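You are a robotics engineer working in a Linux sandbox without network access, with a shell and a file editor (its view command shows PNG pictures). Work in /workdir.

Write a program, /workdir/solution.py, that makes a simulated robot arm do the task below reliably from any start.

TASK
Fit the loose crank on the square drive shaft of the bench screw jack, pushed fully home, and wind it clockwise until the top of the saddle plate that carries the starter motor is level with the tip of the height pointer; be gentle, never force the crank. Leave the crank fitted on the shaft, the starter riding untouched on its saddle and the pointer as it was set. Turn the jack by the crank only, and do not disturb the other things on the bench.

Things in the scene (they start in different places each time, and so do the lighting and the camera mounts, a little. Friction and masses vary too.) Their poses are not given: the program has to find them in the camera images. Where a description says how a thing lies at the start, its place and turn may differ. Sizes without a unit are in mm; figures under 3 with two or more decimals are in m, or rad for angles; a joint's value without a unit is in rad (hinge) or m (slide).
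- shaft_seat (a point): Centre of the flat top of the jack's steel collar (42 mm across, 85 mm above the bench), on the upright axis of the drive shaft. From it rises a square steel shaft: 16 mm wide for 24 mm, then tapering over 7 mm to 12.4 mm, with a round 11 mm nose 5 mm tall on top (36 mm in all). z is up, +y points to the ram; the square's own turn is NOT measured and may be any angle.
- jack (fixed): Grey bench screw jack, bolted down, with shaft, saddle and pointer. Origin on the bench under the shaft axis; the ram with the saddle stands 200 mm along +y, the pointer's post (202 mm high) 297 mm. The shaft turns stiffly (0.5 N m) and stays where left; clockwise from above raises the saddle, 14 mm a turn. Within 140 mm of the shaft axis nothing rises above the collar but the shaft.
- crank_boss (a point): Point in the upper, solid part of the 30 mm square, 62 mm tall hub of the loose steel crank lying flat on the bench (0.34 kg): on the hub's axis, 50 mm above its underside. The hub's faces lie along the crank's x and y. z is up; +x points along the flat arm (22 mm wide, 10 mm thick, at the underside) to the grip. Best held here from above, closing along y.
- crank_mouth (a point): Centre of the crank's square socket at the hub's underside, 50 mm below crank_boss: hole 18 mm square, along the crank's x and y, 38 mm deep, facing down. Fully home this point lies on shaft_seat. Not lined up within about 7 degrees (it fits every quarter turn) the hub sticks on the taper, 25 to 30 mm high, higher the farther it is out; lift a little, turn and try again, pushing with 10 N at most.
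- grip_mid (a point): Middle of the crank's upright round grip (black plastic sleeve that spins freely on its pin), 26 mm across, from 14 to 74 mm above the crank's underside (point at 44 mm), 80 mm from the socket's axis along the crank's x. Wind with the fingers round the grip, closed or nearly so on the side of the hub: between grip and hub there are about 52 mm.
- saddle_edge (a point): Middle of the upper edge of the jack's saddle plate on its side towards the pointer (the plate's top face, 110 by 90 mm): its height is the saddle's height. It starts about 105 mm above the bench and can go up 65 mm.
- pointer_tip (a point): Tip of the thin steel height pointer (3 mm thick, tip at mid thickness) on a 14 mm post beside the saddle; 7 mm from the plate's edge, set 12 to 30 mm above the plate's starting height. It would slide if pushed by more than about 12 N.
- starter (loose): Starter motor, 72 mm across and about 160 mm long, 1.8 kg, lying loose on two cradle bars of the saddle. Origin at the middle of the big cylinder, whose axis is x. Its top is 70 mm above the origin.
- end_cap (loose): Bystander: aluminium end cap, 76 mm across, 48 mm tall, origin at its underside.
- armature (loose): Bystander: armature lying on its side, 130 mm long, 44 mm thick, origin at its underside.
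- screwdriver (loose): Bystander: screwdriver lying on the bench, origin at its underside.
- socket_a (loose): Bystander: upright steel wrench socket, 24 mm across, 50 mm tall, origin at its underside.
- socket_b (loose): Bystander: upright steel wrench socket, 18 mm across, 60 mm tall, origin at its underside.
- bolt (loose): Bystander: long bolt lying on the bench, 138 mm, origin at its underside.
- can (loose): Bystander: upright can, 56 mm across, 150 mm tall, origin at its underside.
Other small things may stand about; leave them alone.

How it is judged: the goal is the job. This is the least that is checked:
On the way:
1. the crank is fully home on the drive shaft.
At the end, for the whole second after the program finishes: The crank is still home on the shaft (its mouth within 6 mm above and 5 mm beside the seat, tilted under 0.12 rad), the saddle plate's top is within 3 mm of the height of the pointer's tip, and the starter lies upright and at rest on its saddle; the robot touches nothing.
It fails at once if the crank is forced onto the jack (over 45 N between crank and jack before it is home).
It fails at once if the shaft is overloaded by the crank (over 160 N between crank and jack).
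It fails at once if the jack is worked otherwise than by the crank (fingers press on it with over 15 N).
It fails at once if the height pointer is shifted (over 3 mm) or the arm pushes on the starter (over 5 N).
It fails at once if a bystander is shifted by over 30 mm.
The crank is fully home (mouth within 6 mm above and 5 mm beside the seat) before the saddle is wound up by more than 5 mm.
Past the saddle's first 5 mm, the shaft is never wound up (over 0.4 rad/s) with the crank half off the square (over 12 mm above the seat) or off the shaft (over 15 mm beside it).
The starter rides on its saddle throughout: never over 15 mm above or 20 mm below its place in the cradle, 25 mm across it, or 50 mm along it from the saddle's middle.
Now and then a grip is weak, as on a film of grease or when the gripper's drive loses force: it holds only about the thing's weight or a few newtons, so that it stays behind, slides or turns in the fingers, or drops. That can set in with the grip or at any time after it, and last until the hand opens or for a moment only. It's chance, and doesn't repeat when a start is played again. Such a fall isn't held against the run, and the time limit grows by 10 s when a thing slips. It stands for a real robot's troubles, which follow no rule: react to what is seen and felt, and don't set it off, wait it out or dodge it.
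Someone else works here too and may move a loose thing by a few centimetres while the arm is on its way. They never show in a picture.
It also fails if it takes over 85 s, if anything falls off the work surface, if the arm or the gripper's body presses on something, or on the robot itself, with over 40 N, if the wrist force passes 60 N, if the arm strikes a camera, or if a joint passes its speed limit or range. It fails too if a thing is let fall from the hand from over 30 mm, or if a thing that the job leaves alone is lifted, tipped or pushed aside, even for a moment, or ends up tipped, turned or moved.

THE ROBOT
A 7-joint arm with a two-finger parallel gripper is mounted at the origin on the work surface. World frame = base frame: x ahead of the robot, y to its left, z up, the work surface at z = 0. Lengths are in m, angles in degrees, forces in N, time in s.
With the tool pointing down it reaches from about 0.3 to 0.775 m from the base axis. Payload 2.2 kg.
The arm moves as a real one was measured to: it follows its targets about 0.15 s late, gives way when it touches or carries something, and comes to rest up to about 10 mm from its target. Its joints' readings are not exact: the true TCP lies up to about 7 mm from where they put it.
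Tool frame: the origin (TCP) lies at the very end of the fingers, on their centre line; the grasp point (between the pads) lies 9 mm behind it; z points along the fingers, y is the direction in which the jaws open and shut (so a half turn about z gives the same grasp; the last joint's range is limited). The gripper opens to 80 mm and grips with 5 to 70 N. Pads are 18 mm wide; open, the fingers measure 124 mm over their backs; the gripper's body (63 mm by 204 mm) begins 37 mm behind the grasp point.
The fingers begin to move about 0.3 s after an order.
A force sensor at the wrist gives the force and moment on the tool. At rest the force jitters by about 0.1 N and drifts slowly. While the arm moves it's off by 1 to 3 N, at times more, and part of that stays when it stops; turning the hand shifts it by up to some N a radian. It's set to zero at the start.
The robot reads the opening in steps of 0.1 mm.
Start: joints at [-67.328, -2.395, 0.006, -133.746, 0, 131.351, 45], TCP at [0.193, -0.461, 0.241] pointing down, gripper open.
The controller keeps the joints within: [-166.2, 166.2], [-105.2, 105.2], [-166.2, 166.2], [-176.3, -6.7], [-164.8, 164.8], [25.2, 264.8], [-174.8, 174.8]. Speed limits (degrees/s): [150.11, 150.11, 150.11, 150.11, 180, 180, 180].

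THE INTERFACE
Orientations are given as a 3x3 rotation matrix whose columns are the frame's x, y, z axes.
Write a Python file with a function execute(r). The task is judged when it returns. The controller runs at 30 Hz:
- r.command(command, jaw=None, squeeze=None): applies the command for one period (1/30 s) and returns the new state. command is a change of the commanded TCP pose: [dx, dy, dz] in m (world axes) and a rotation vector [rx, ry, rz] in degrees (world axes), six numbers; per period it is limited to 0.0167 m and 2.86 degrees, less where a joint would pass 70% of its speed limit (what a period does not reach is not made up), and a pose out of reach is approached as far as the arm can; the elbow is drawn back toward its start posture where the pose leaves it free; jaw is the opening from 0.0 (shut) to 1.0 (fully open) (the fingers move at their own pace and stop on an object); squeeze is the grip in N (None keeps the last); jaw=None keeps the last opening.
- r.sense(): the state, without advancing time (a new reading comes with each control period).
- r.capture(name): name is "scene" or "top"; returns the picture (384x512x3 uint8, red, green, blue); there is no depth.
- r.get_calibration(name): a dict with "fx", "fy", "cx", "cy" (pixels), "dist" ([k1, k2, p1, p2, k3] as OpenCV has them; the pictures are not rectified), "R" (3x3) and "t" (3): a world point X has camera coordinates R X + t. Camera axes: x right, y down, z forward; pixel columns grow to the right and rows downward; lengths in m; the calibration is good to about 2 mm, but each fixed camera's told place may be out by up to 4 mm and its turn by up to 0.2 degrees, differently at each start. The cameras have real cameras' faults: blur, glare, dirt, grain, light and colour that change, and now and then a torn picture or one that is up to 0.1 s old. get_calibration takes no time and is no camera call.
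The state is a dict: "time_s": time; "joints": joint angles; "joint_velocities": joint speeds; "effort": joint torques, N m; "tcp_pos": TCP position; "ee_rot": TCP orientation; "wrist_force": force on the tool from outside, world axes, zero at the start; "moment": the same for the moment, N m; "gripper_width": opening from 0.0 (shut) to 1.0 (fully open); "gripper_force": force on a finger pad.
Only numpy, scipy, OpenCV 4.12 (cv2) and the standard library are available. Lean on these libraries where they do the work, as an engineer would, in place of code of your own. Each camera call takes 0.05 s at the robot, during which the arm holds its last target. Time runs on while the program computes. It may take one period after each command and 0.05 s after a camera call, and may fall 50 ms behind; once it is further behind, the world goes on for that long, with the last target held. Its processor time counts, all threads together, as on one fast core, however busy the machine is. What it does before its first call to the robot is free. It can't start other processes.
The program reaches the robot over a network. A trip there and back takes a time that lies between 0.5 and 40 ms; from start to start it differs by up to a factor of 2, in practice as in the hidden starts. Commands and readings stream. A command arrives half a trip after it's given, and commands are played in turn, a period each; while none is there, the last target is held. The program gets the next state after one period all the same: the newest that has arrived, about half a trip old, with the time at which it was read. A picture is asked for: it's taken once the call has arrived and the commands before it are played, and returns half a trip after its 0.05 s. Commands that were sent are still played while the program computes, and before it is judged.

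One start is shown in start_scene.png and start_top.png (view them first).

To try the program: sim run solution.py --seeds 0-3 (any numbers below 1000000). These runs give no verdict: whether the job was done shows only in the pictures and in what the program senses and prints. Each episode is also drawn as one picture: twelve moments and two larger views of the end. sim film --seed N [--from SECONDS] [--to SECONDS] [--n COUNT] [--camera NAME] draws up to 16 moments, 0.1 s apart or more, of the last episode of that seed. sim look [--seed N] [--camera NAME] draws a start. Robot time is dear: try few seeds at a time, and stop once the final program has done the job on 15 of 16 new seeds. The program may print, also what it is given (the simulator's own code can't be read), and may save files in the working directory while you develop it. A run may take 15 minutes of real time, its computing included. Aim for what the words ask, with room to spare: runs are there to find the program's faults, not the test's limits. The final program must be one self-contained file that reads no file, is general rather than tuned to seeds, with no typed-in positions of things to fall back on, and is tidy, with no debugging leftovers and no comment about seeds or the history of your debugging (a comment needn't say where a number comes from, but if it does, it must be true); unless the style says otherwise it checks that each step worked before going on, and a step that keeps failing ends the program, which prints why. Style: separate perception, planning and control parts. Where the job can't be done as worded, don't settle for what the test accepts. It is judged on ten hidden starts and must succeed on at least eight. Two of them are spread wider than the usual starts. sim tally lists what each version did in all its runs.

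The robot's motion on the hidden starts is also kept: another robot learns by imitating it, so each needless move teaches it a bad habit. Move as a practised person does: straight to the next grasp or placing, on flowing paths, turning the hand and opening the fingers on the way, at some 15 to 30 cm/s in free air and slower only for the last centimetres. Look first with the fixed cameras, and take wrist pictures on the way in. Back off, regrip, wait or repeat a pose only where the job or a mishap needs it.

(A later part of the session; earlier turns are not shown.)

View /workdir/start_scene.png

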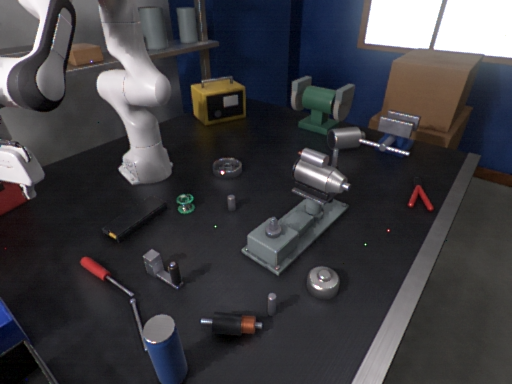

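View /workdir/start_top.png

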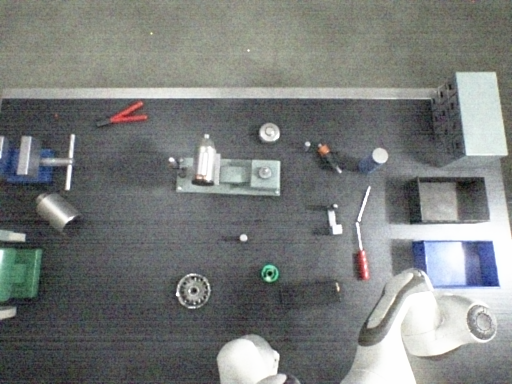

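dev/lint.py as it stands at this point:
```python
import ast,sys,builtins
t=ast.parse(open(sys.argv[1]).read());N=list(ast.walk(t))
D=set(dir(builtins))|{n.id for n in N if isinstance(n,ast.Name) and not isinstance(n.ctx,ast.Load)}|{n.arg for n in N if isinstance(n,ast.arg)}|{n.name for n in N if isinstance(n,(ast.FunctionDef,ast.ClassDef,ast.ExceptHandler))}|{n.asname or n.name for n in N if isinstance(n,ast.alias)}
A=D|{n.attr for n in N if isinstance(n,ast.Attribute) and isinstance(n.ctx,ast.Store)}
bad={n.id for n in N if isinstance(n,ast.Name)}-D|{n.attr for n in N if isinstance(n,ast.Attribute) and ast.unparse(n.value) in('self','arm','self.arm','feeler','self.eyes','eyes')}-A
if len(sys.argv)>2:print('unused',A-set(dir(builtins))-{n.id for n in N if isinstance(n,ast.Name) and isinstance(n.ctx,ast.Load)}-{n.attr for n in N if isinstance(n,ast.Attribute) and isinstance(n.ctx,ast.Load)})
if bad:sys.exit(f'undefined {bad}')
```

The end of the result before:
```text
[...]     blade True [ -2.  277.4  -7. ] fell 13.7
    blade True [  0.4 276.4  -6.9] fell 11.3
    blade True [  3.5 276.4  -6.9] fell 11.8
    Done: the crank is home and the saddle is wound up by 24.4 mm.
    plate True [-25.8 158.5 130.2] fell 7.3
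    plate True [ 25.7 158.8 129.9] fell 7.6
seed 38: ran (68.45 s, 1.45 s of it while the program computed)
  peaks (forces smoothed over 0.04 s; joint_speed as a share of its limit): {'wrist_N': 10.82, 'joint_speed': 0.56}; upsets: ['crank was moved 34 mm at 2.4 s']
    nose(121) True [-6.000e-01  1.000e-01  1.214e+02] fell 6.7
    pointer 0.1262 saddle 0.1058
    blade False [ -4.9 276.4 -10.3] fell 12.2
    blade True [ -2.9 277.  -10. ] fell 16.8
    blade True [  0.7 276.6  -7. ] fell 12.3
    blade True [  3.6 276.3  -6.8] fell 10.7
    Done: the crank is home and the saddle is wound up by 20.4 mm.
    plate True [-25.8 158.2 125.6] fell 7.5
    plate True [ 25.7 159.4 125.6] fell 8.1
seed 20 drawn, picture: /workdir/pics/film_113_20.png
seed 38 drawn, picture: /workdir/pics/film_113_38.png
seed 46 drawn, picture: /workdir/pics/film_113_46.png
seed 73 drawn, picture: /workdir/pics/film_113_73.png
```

```bash
cd /workdir && python3 dev/lint.py solution.py x; grep -n -i -E "dbg|seed|print\(" solution.py; sim run solution.py --seeds 300-303; sim run solution.py --seeds 304-307
```

```text
unused {'execute', '__init__', '_', '__call__'}
999:            print(f"While {what}: {mishap}")
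1196:        print(f"Done: the crank is home and the saddle is wound up by {rise / MM:.1f} mm.")
1203:        print(f"Stopped: {error}.")
seed 300: ran (35.07 s, 0.97 s of it while the program computed)
  peaks (forces smoothed over 0.04 s; joint_speed as a share of its limit): {'wrist_N': 10.56, 'joint_speed': 0.32}; upsets: ['crank was moved 15 mm at 3.0 s']
  printed:
    Done: the crank is home and the saddle is wound up by 22.2 mm.
seed 301: ran (38.75 s, 1.28 s of it while the program computed)
  peaks (forces smoothed over 0.04 s; joint_speed as a share of its limit): {'wrist_N': 11.44, 'joint_speed': 0.35}; upsets: ['crank was moved 23 mm at 3.0 s']
  printed:
    Done: the crank is home and the saddle is wound up by 23.2 mm.
seed 302: ran (38.15 s, 1.16 s of it while the program computed)
  peaks (forces smoothed over 0.04 s; joint_speed as a share of its limit): {'wrist_N': 11.53, 'joint_speed': 0.34}; upsets: ['crank was moved 35 mm at 2.9 s']
  printed:
    Done: the crank is home and the saddle is wound up by 27.6 mm.
seed 303: ran (46.77 s, 1.13 s of it while the program computed)
  peaks (forces smoothed over 0.04 s; joint_speed as a share of its limit): {'wrist_N': 10.46, 'joint_speed': 0.28}
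  printed:
    While fitting the crank: the grip on the crank went weak
    Done: the crank is home and the saddle is wound up by 20.0 mm.
seed 300 drawn, picture: /workdir/pics/film_117_300.png
seed 301 drawn, picture: /workdir/pics/film_117_301.png
seed 302 drawn, picture: /workdir/pics/film_117_302.png
seed 303 drawn, picture: /workdir/pics/film_117_303.png
4 run
seed 304: ran (38.74 s, 1.02 s of it while the program computed)
  peaks (forces smoothed over 0.04 s; joint_speed as a share of its limit): {'wrist_N': 10.56, 'joint_speed': 0.29}
  printed:
    Done: the crank is home and the saddle is wound up by 13.1 mm.
seed 305: ran (35.9 s, 1.29 s of it while the program computed)
  peaks (forces smoothed over 0.04 s; joint_speed as a share of its limit): {'wrist_N': 11.21, 'joint_speed': 0.32}; upsets: ['crank was moved 32 mm at 3.0 s']
  printed:
    Done: the crank is home and the saddle is wound up by 24.3 mm.
seed 306: ran (38.9 s, 1.14 s of it while the program computed)
  peaks (forces smoothed over 0.04 s; joint_speed as a share of its limit): {'wrist_N': 11.66, 'joint_speed': 0.32}; upsets: ['crank was moved 31 mm at 2.8 s']
  printed:
    Done: the crank is home and the saddle is wound up by 22.4 mm.
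seed 307: ran (38.28 s, 1.22 s of it while the program computed)
  peaks (forces smoothed over 0.04 s; joint_speed as a share of its limit): {'wrist_N': 12.59, 'joint_speed': 0.33}
  printed:
    Done: the crank is home and the saddle is wound up by 15.2 mm.
seed 304 drawn, picture: /workdir/pics/film_121_304.png
seed 305 drawn, picture: /workdir/pics/film_121_305.png
seed 306 drawn, picture: /workdir/pics/film_121_306.png
seed 307 drawn, picture: /workdir/pics/film_121_307.png
4 run
```

```bash
cd /workdir && sim run solution.py --seeds 308-311; sim run solution.py --seeds 312-315
```

View /workdir/pics/film_117_303.png

```text
seed 308: ran (69.8 s, 0.87 s of it while the program computed)
  peaks (forces smoothed over 0.04 s; joint_speed as a share of its limit): {'wrist_N': 11.08, 'joint_speed': 0.36}; upsets: ['crank was moved 21 mm at 2.7 s']
  printed:
    While fitting the crank: the socket did not get over the top of the square
    Done: the crank is home and the saddle is wound up by 19.6 mm.
seed 309: ran (41.59 s, 1.19 s of it while the program computed)
  peaks (forces smoothed over 0.04 s; joint_speed as a share of its limit): {'wrist_N': 10.61, 'joint_speed': 0.32}
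  printed:
    While fitting the crank: the grip on the crank went weak
    Done: the crank is home and the saddle is wound up by 16.6 mm.
seed 310: ran (35.21 s, 0.99 s of it while the program computed)
  peaks (forces smoothed over 0.04 s; joint_speed as a share of its limit): {'wrist_N': 10.11, 'joint_speed': 0.3}
  printed:
    Done: the crank is home and the saddle is wound up by 15.9 mm.
seed 311: ran (47.92 s, 1.38 s of it while the program computed)
  peaks (forces smoothed over 0.04 s; joint_speed as a share of its limit): {'wrist_N': 10.49, 'joint_speed': 0.3}
  printed:
    While fitting the crank: the grip on the crank went weak
    While fitting the crank: the grip on the crank went weak
    Done: the crank is home and the saddle is wound up by 15.9 mm.
seed 308 drawn, picture: /workdir/pics/film_125_308.png
seed 309 drawn, picture: /workdir/pics/film_125_309.png
seed 310 drawn, picture: /workdir/pics/film_125_310.png
seed 311 drawn, picture: /workdir/pics/film_125_311.png
4 run
seed 312: ran (35.64 s, 0.84 s of it while the program computed)
  peaks (forces smoothed over 0.04 s; joint_speed as a share of its limit): {'wrist_N': 10.86, 'joint_speed': 0.27}; upsets: ['crank was moved 31 mm at 3.2 s']
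  printed:
    Done: the crank is home and the saddle is wound up by 29.2 mm.
seed 313: ran (40.29 s, 1.09 s of it while the program computed)
  peaks (forces smoothed over 0.04 s; joint_speed as a share of its limit): {'wrist_N': 10.93, 'joint_speed': 0.28}; upsets: ['crank was moved 16 mm at 2.4 s']
  printed:
    While fitting the crank: the grip on the crank went weak
    Done: the crank is home and the saddle is wound up by 23.6 mm.
seed 314: ran (39.94 s, 1.2 s of it while the program computed)
  peaks (forces smoothed over 0.04 s; joint_speed as a share of its limit): {'wrist_N': 10.45, 'joint_speed': 0.31}; upsets: ['crank was moved 18 mm at 3.8 s']
  printed:
    Done: the crank is home and the saddle is wound up by 21.8 mm.
seed 315: ran (43.18 s, 1.08 s of it while the program computed)
  peaks (forces smoothed over 0.04 s; joint_speed as a share of its limit): {'wrist_N': 10.96, 'joint_speed': 0.3}
  printed:
    While feeling the pointer: the finger did not come to rest on the pointer's slider
    Done: the crank is home and the saddle is wound up by 27.5 mm.
seed 312 drawn, picture: /workdir/pics/film_129_312.png
seed 313 drawn, picture: /workdir/pics/film_129_313.png
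seed 314 drawn, picture: /workdir/pics/film_129_314.png
seed 315 drawn, picture: /workdir/pics/film_129_315.png
4 run
```

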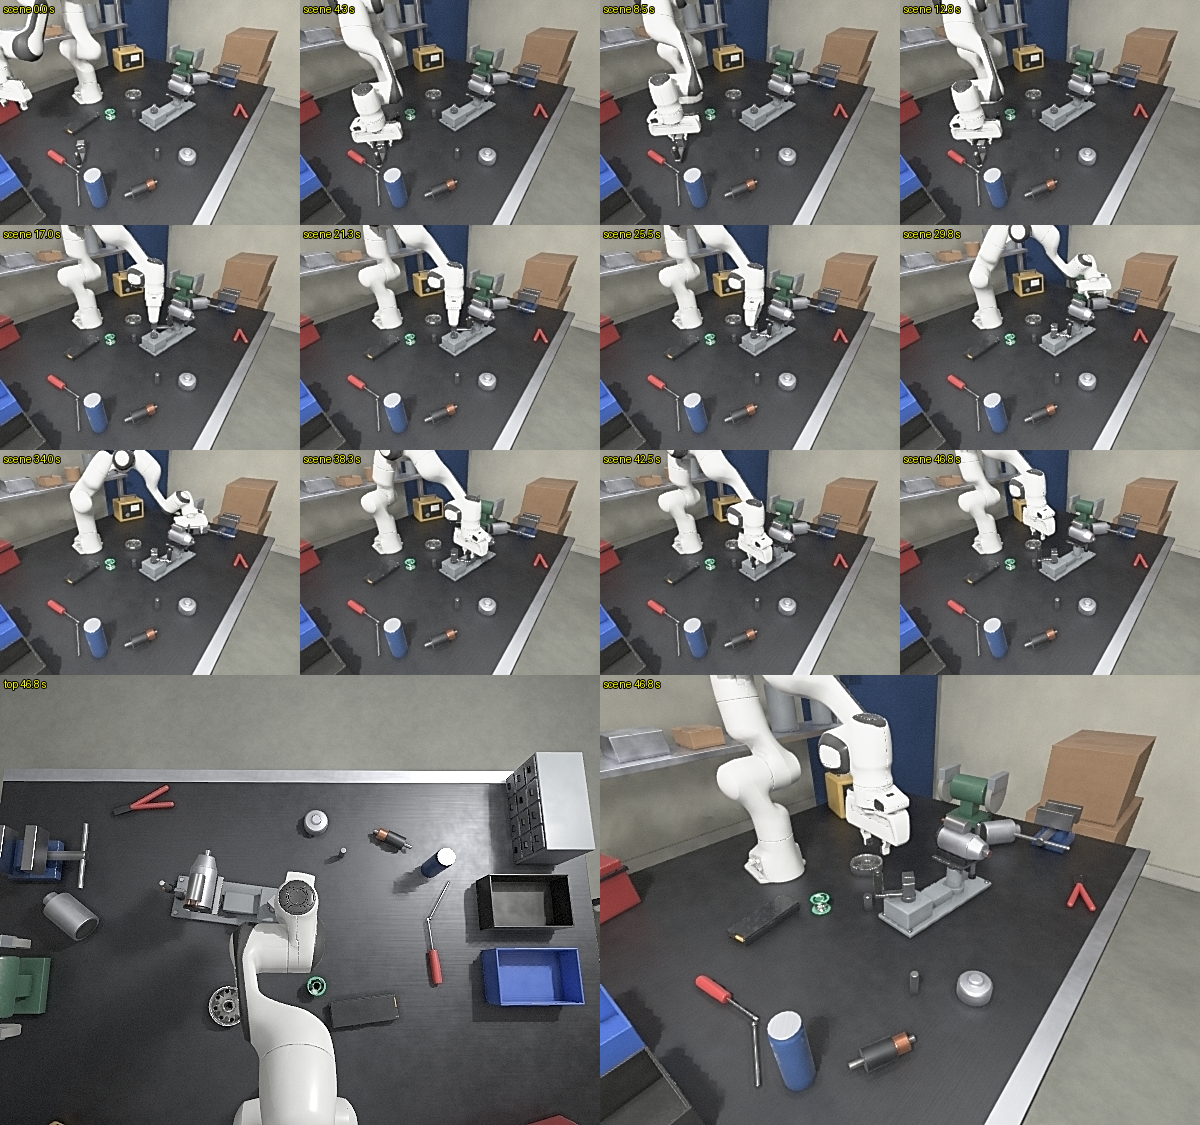

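```bash
cd /workdir && python3 - <<'E'
import cv2,glob,numpy as np
T=[];E=[]
for s in range(300,316):
    im=cv2.imread(glob.glob(f'pics/film_*_{s}.png')[0]);a=im[:225,:300].astype(int);b=im[450:675,900:1200].astype(int)
    d=cv2.resize(np.clip(128+2*(b-a),0,255).astype(np.uint8),None,fx=1.55,fy=1.55);cv2.putText(d,str(s),(400,20),0,.7,(0,255,255),2);T.append(d)
    e=cv2.resize(im[775:1005,800:1110],None,fx=1.5,fy=1.5,interpolation=cv2.INTER_CUBIC);cv2.putText(e,str(s),(5,20),0,.7,(0,255,255),2);E.append(e)
for n,X in(('a',T),('b',E)):cv2.imwrite(f'/tmp/{n}.png',np.vstack([np.hstack(X[i:i+4]) for i in range(0,16,4)]))
E
```

View /tmp/a.png

View /tmp/b.png

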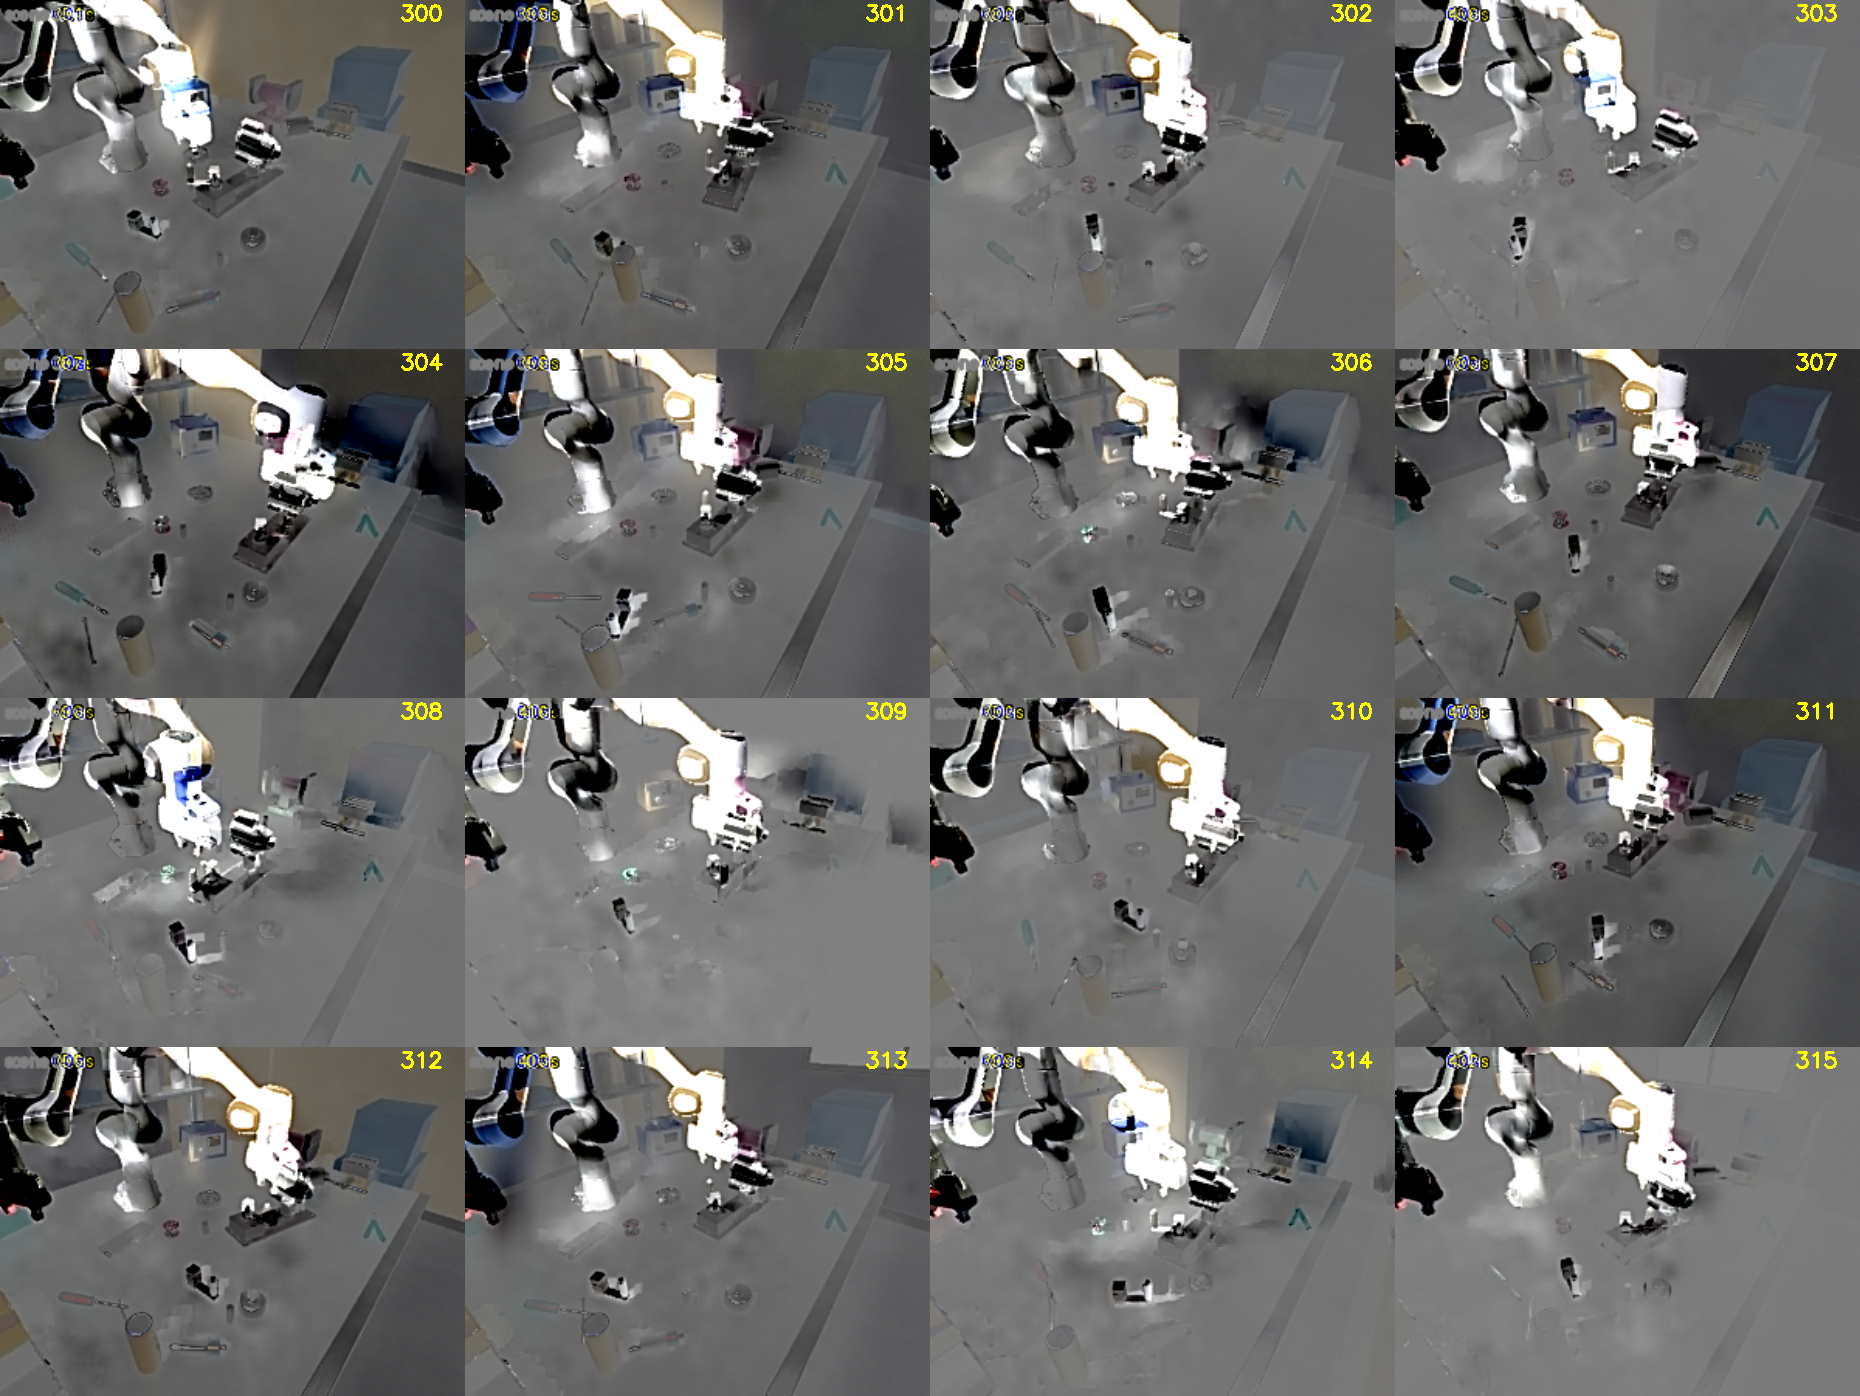

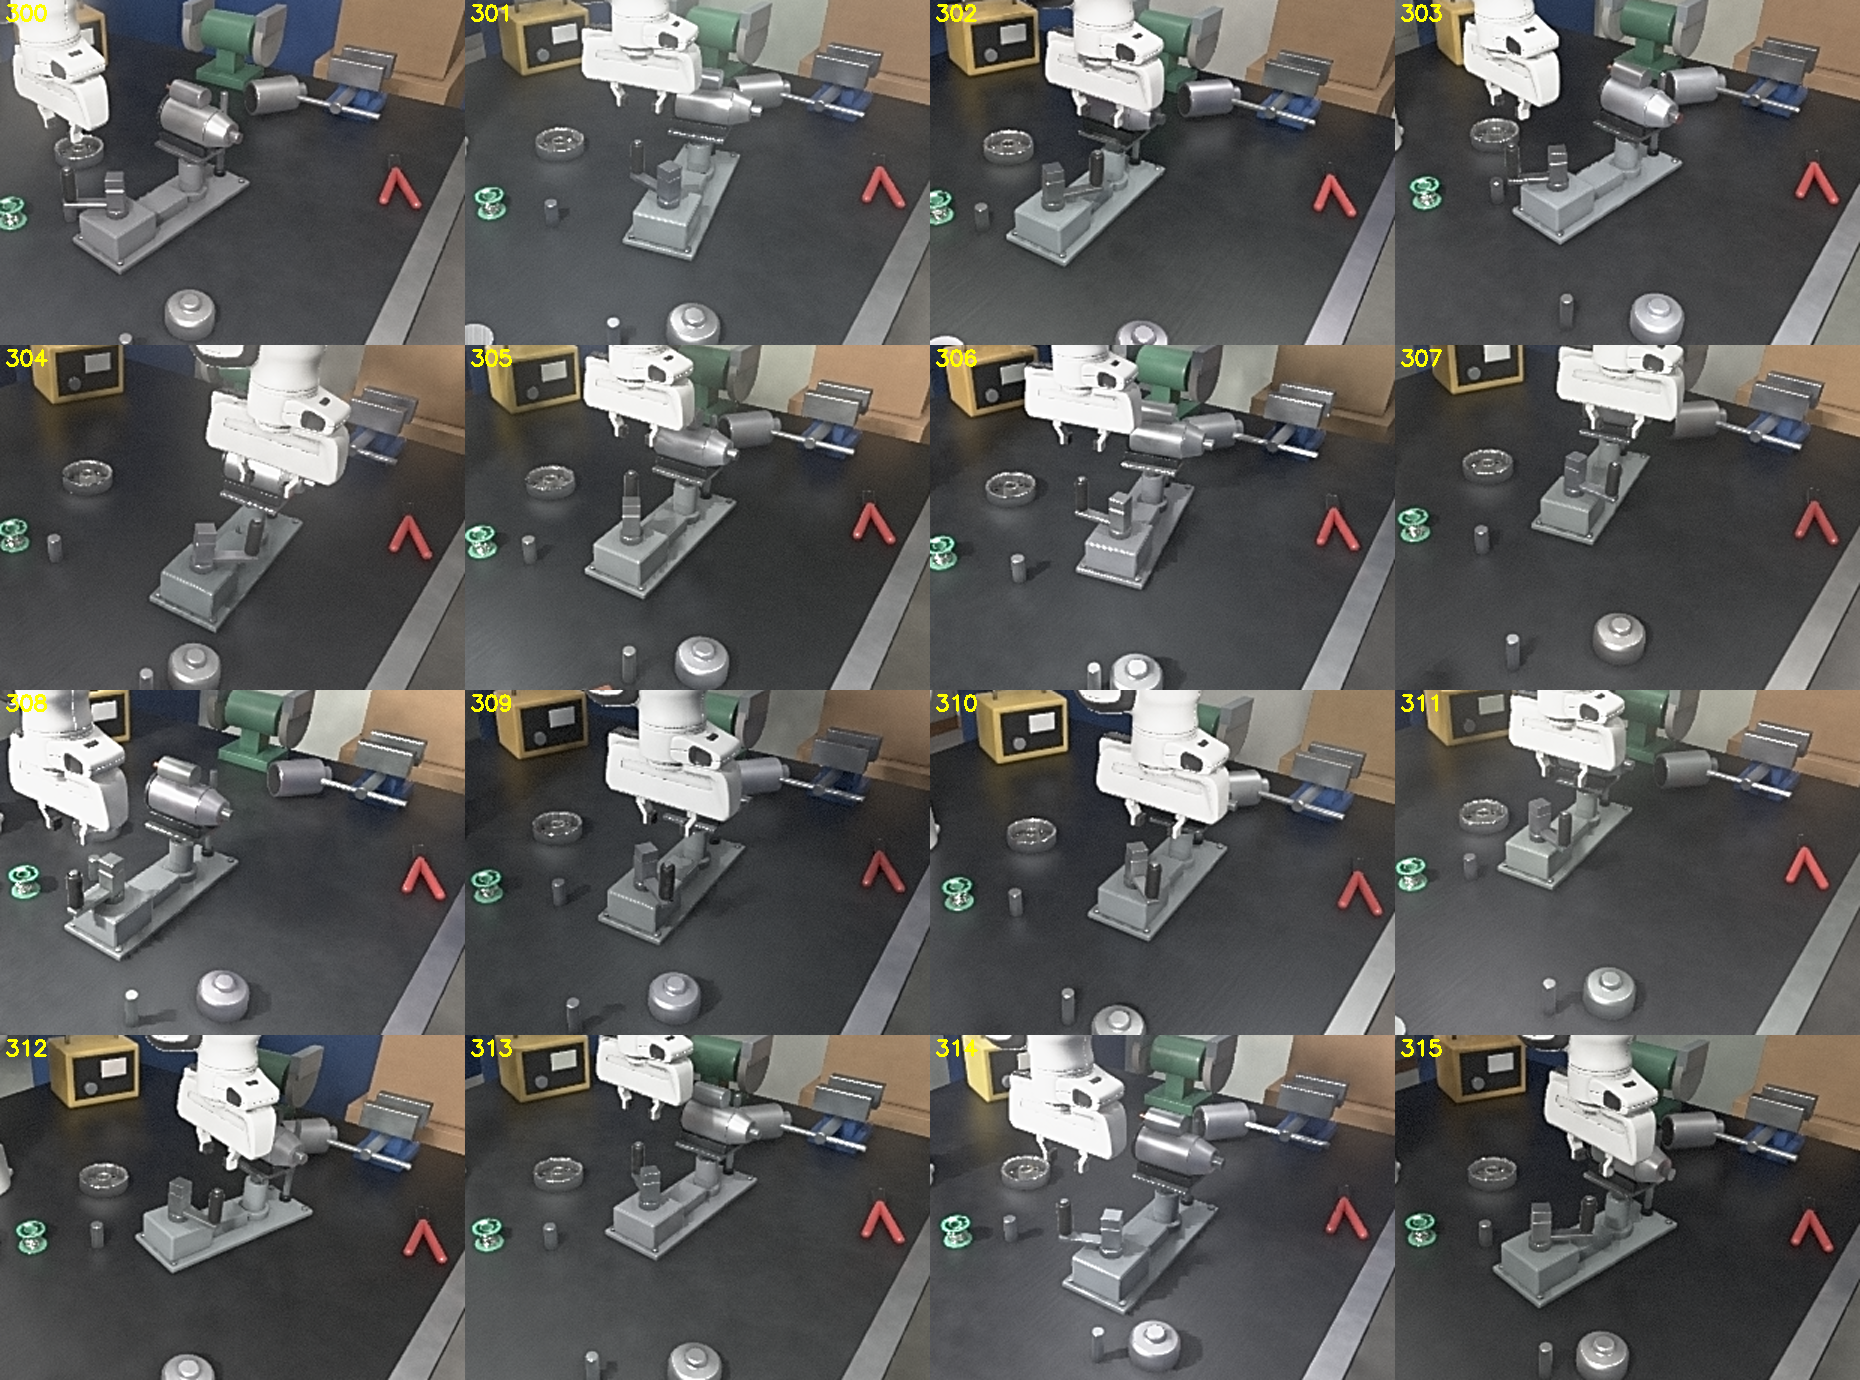

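```bash
cd /workdir && sim tally | tail -25; grep -n -E "open\(|pickle|^import|^from" solution.py; sed -n 1,48p solution.py
```

```text
versions 1-23: 82 runs
version 24, try.py: 1 runs, on seeds 73; peak wrist force 18 N, highest fall 2 mm, largest shift of a thing to be left alone 0 mm
version 25, try.py: 3 runs, on seeds 38,58,98; peak wrist force 23 N, highest fall 0 mm, largest shift of a thing to be left alone 0 mm
version 26, try.py: 4 runs, on seeds 28,38,46,89; peak wrist force 18 N, highest fall 0 mm, largest shift of a thing to be left alone 0 mm
version 27, try.py: 2 runs, on seeds 5,73; peak wrist force 12 N, highest fall 0 mm, largest shift of a thing to be left alone 0 mm
version 28, try.py: 2 runs, on seeds 20,69; peak wrist force 11 N, highest fall 0 mm, largest shift of a thing to be left alone 0 mm
version 29, solution.py: 4 runs, on seeds 200-203; peak wrist force 12 N, highest fall 0 mm, largest shift of a thing to be left alone 0 mm
version 30, try.py: 3 runs, on seeds 38,46,69; peak wrist force 12 N, highest fall 0 mm, largest shift of a thing to be left alone 0 mm
version 31, try.py: 3 runs, on seeds 46,69,89; peak wrist force 4 N, highest fall 0 mm, largest shift of a thing to be left alone 0 mm
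version 32, try.py: 2 runs, on seeds 46,69; peak wrist force 39 N, highest fall 0 mm, largest shift of a thing to be left alone 0 mm
version 33, try.py: 3 runs, on seeds 5,20,73; peak wrist force 5 N, highest fall 0 mm, largest shift of a thing to be left alone 0 mm
version 34, try.py: 4 runs, on seeds 20,38,46,73; peak wrist force 11 N, highest fall 0 mm, largest shift of a thing to be left alone 0 mm
version 35, solution.py as it stands: 16 runs, on seeds 300-315; peak wrist force 13 N, highest fall 3 mm, largest shift of a thing to be left alone 0 mm
11:from collections import deque
13:import cv2
14:import numpy as np
15:from scipy.interpolate import BSpline
16:from scipy.spatial.transform import Rotation
"""Fit the crank on the screw jack and wind the saddle up to the height pointer.

The crank is found in the pictures, taken by its hub and worked onto the shaft by feel. The
pictures do not show the pointer's height, so a fingertip gauges it lightly on the pointer's
post. The turns needed follow from the screw's lead, and are wound with the crank's grip.

Parts: geometry (the known shapes), perception (models fitted to the two fixed cameras),
planning (hand poses and paths), control (the arm and its guarded moves) and the job's steps.
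Lengths are in m and angles in rad, except where the shapes are drawn up in mm.
"""
from collections import deque

import cv2
import numpy as np
from scipy.interpolate import BSpline
from scipy.spatial.transform import Rotation

cv2.setNumThreads(1)


class JobError(Exception):
    """The job cannot go on."""


class Mishap(Exception):
    """A step did not work; it may be tried again."""


# ---------------------------------------------------------------- geometry

MM = 1e-3
UP = np.array([0.0, 0.0, 1.0])
SEAT_HEIGHT = 85 * MM
SQUARE_LENGTH = 24 * MM
SHAFT_LENGTH = 36 * MM
POST_TOP = np.array([0, 297, 202]) * MM
SLIDER_RISE = 8 * MM            # the top of the pointer's slider above the pointer's tip
SADDLE_START = 105 * MM
SADDLE_BIAS = 1.8 * MM          # the simplified shapes fit a picture about this much too high
LEAD = 14 * MM                  # saddle rise per turn
HUB_WIDTH = 30 * MM
CRANK_RADIUS = 80 * MM
GRIP_WIDTH = 26 * MM
JAW_SPAN = 80 * MM
GRIPPER_BODY = np.array([63, 204]) * MM
CAN_RADIUS = 28 * MM
```

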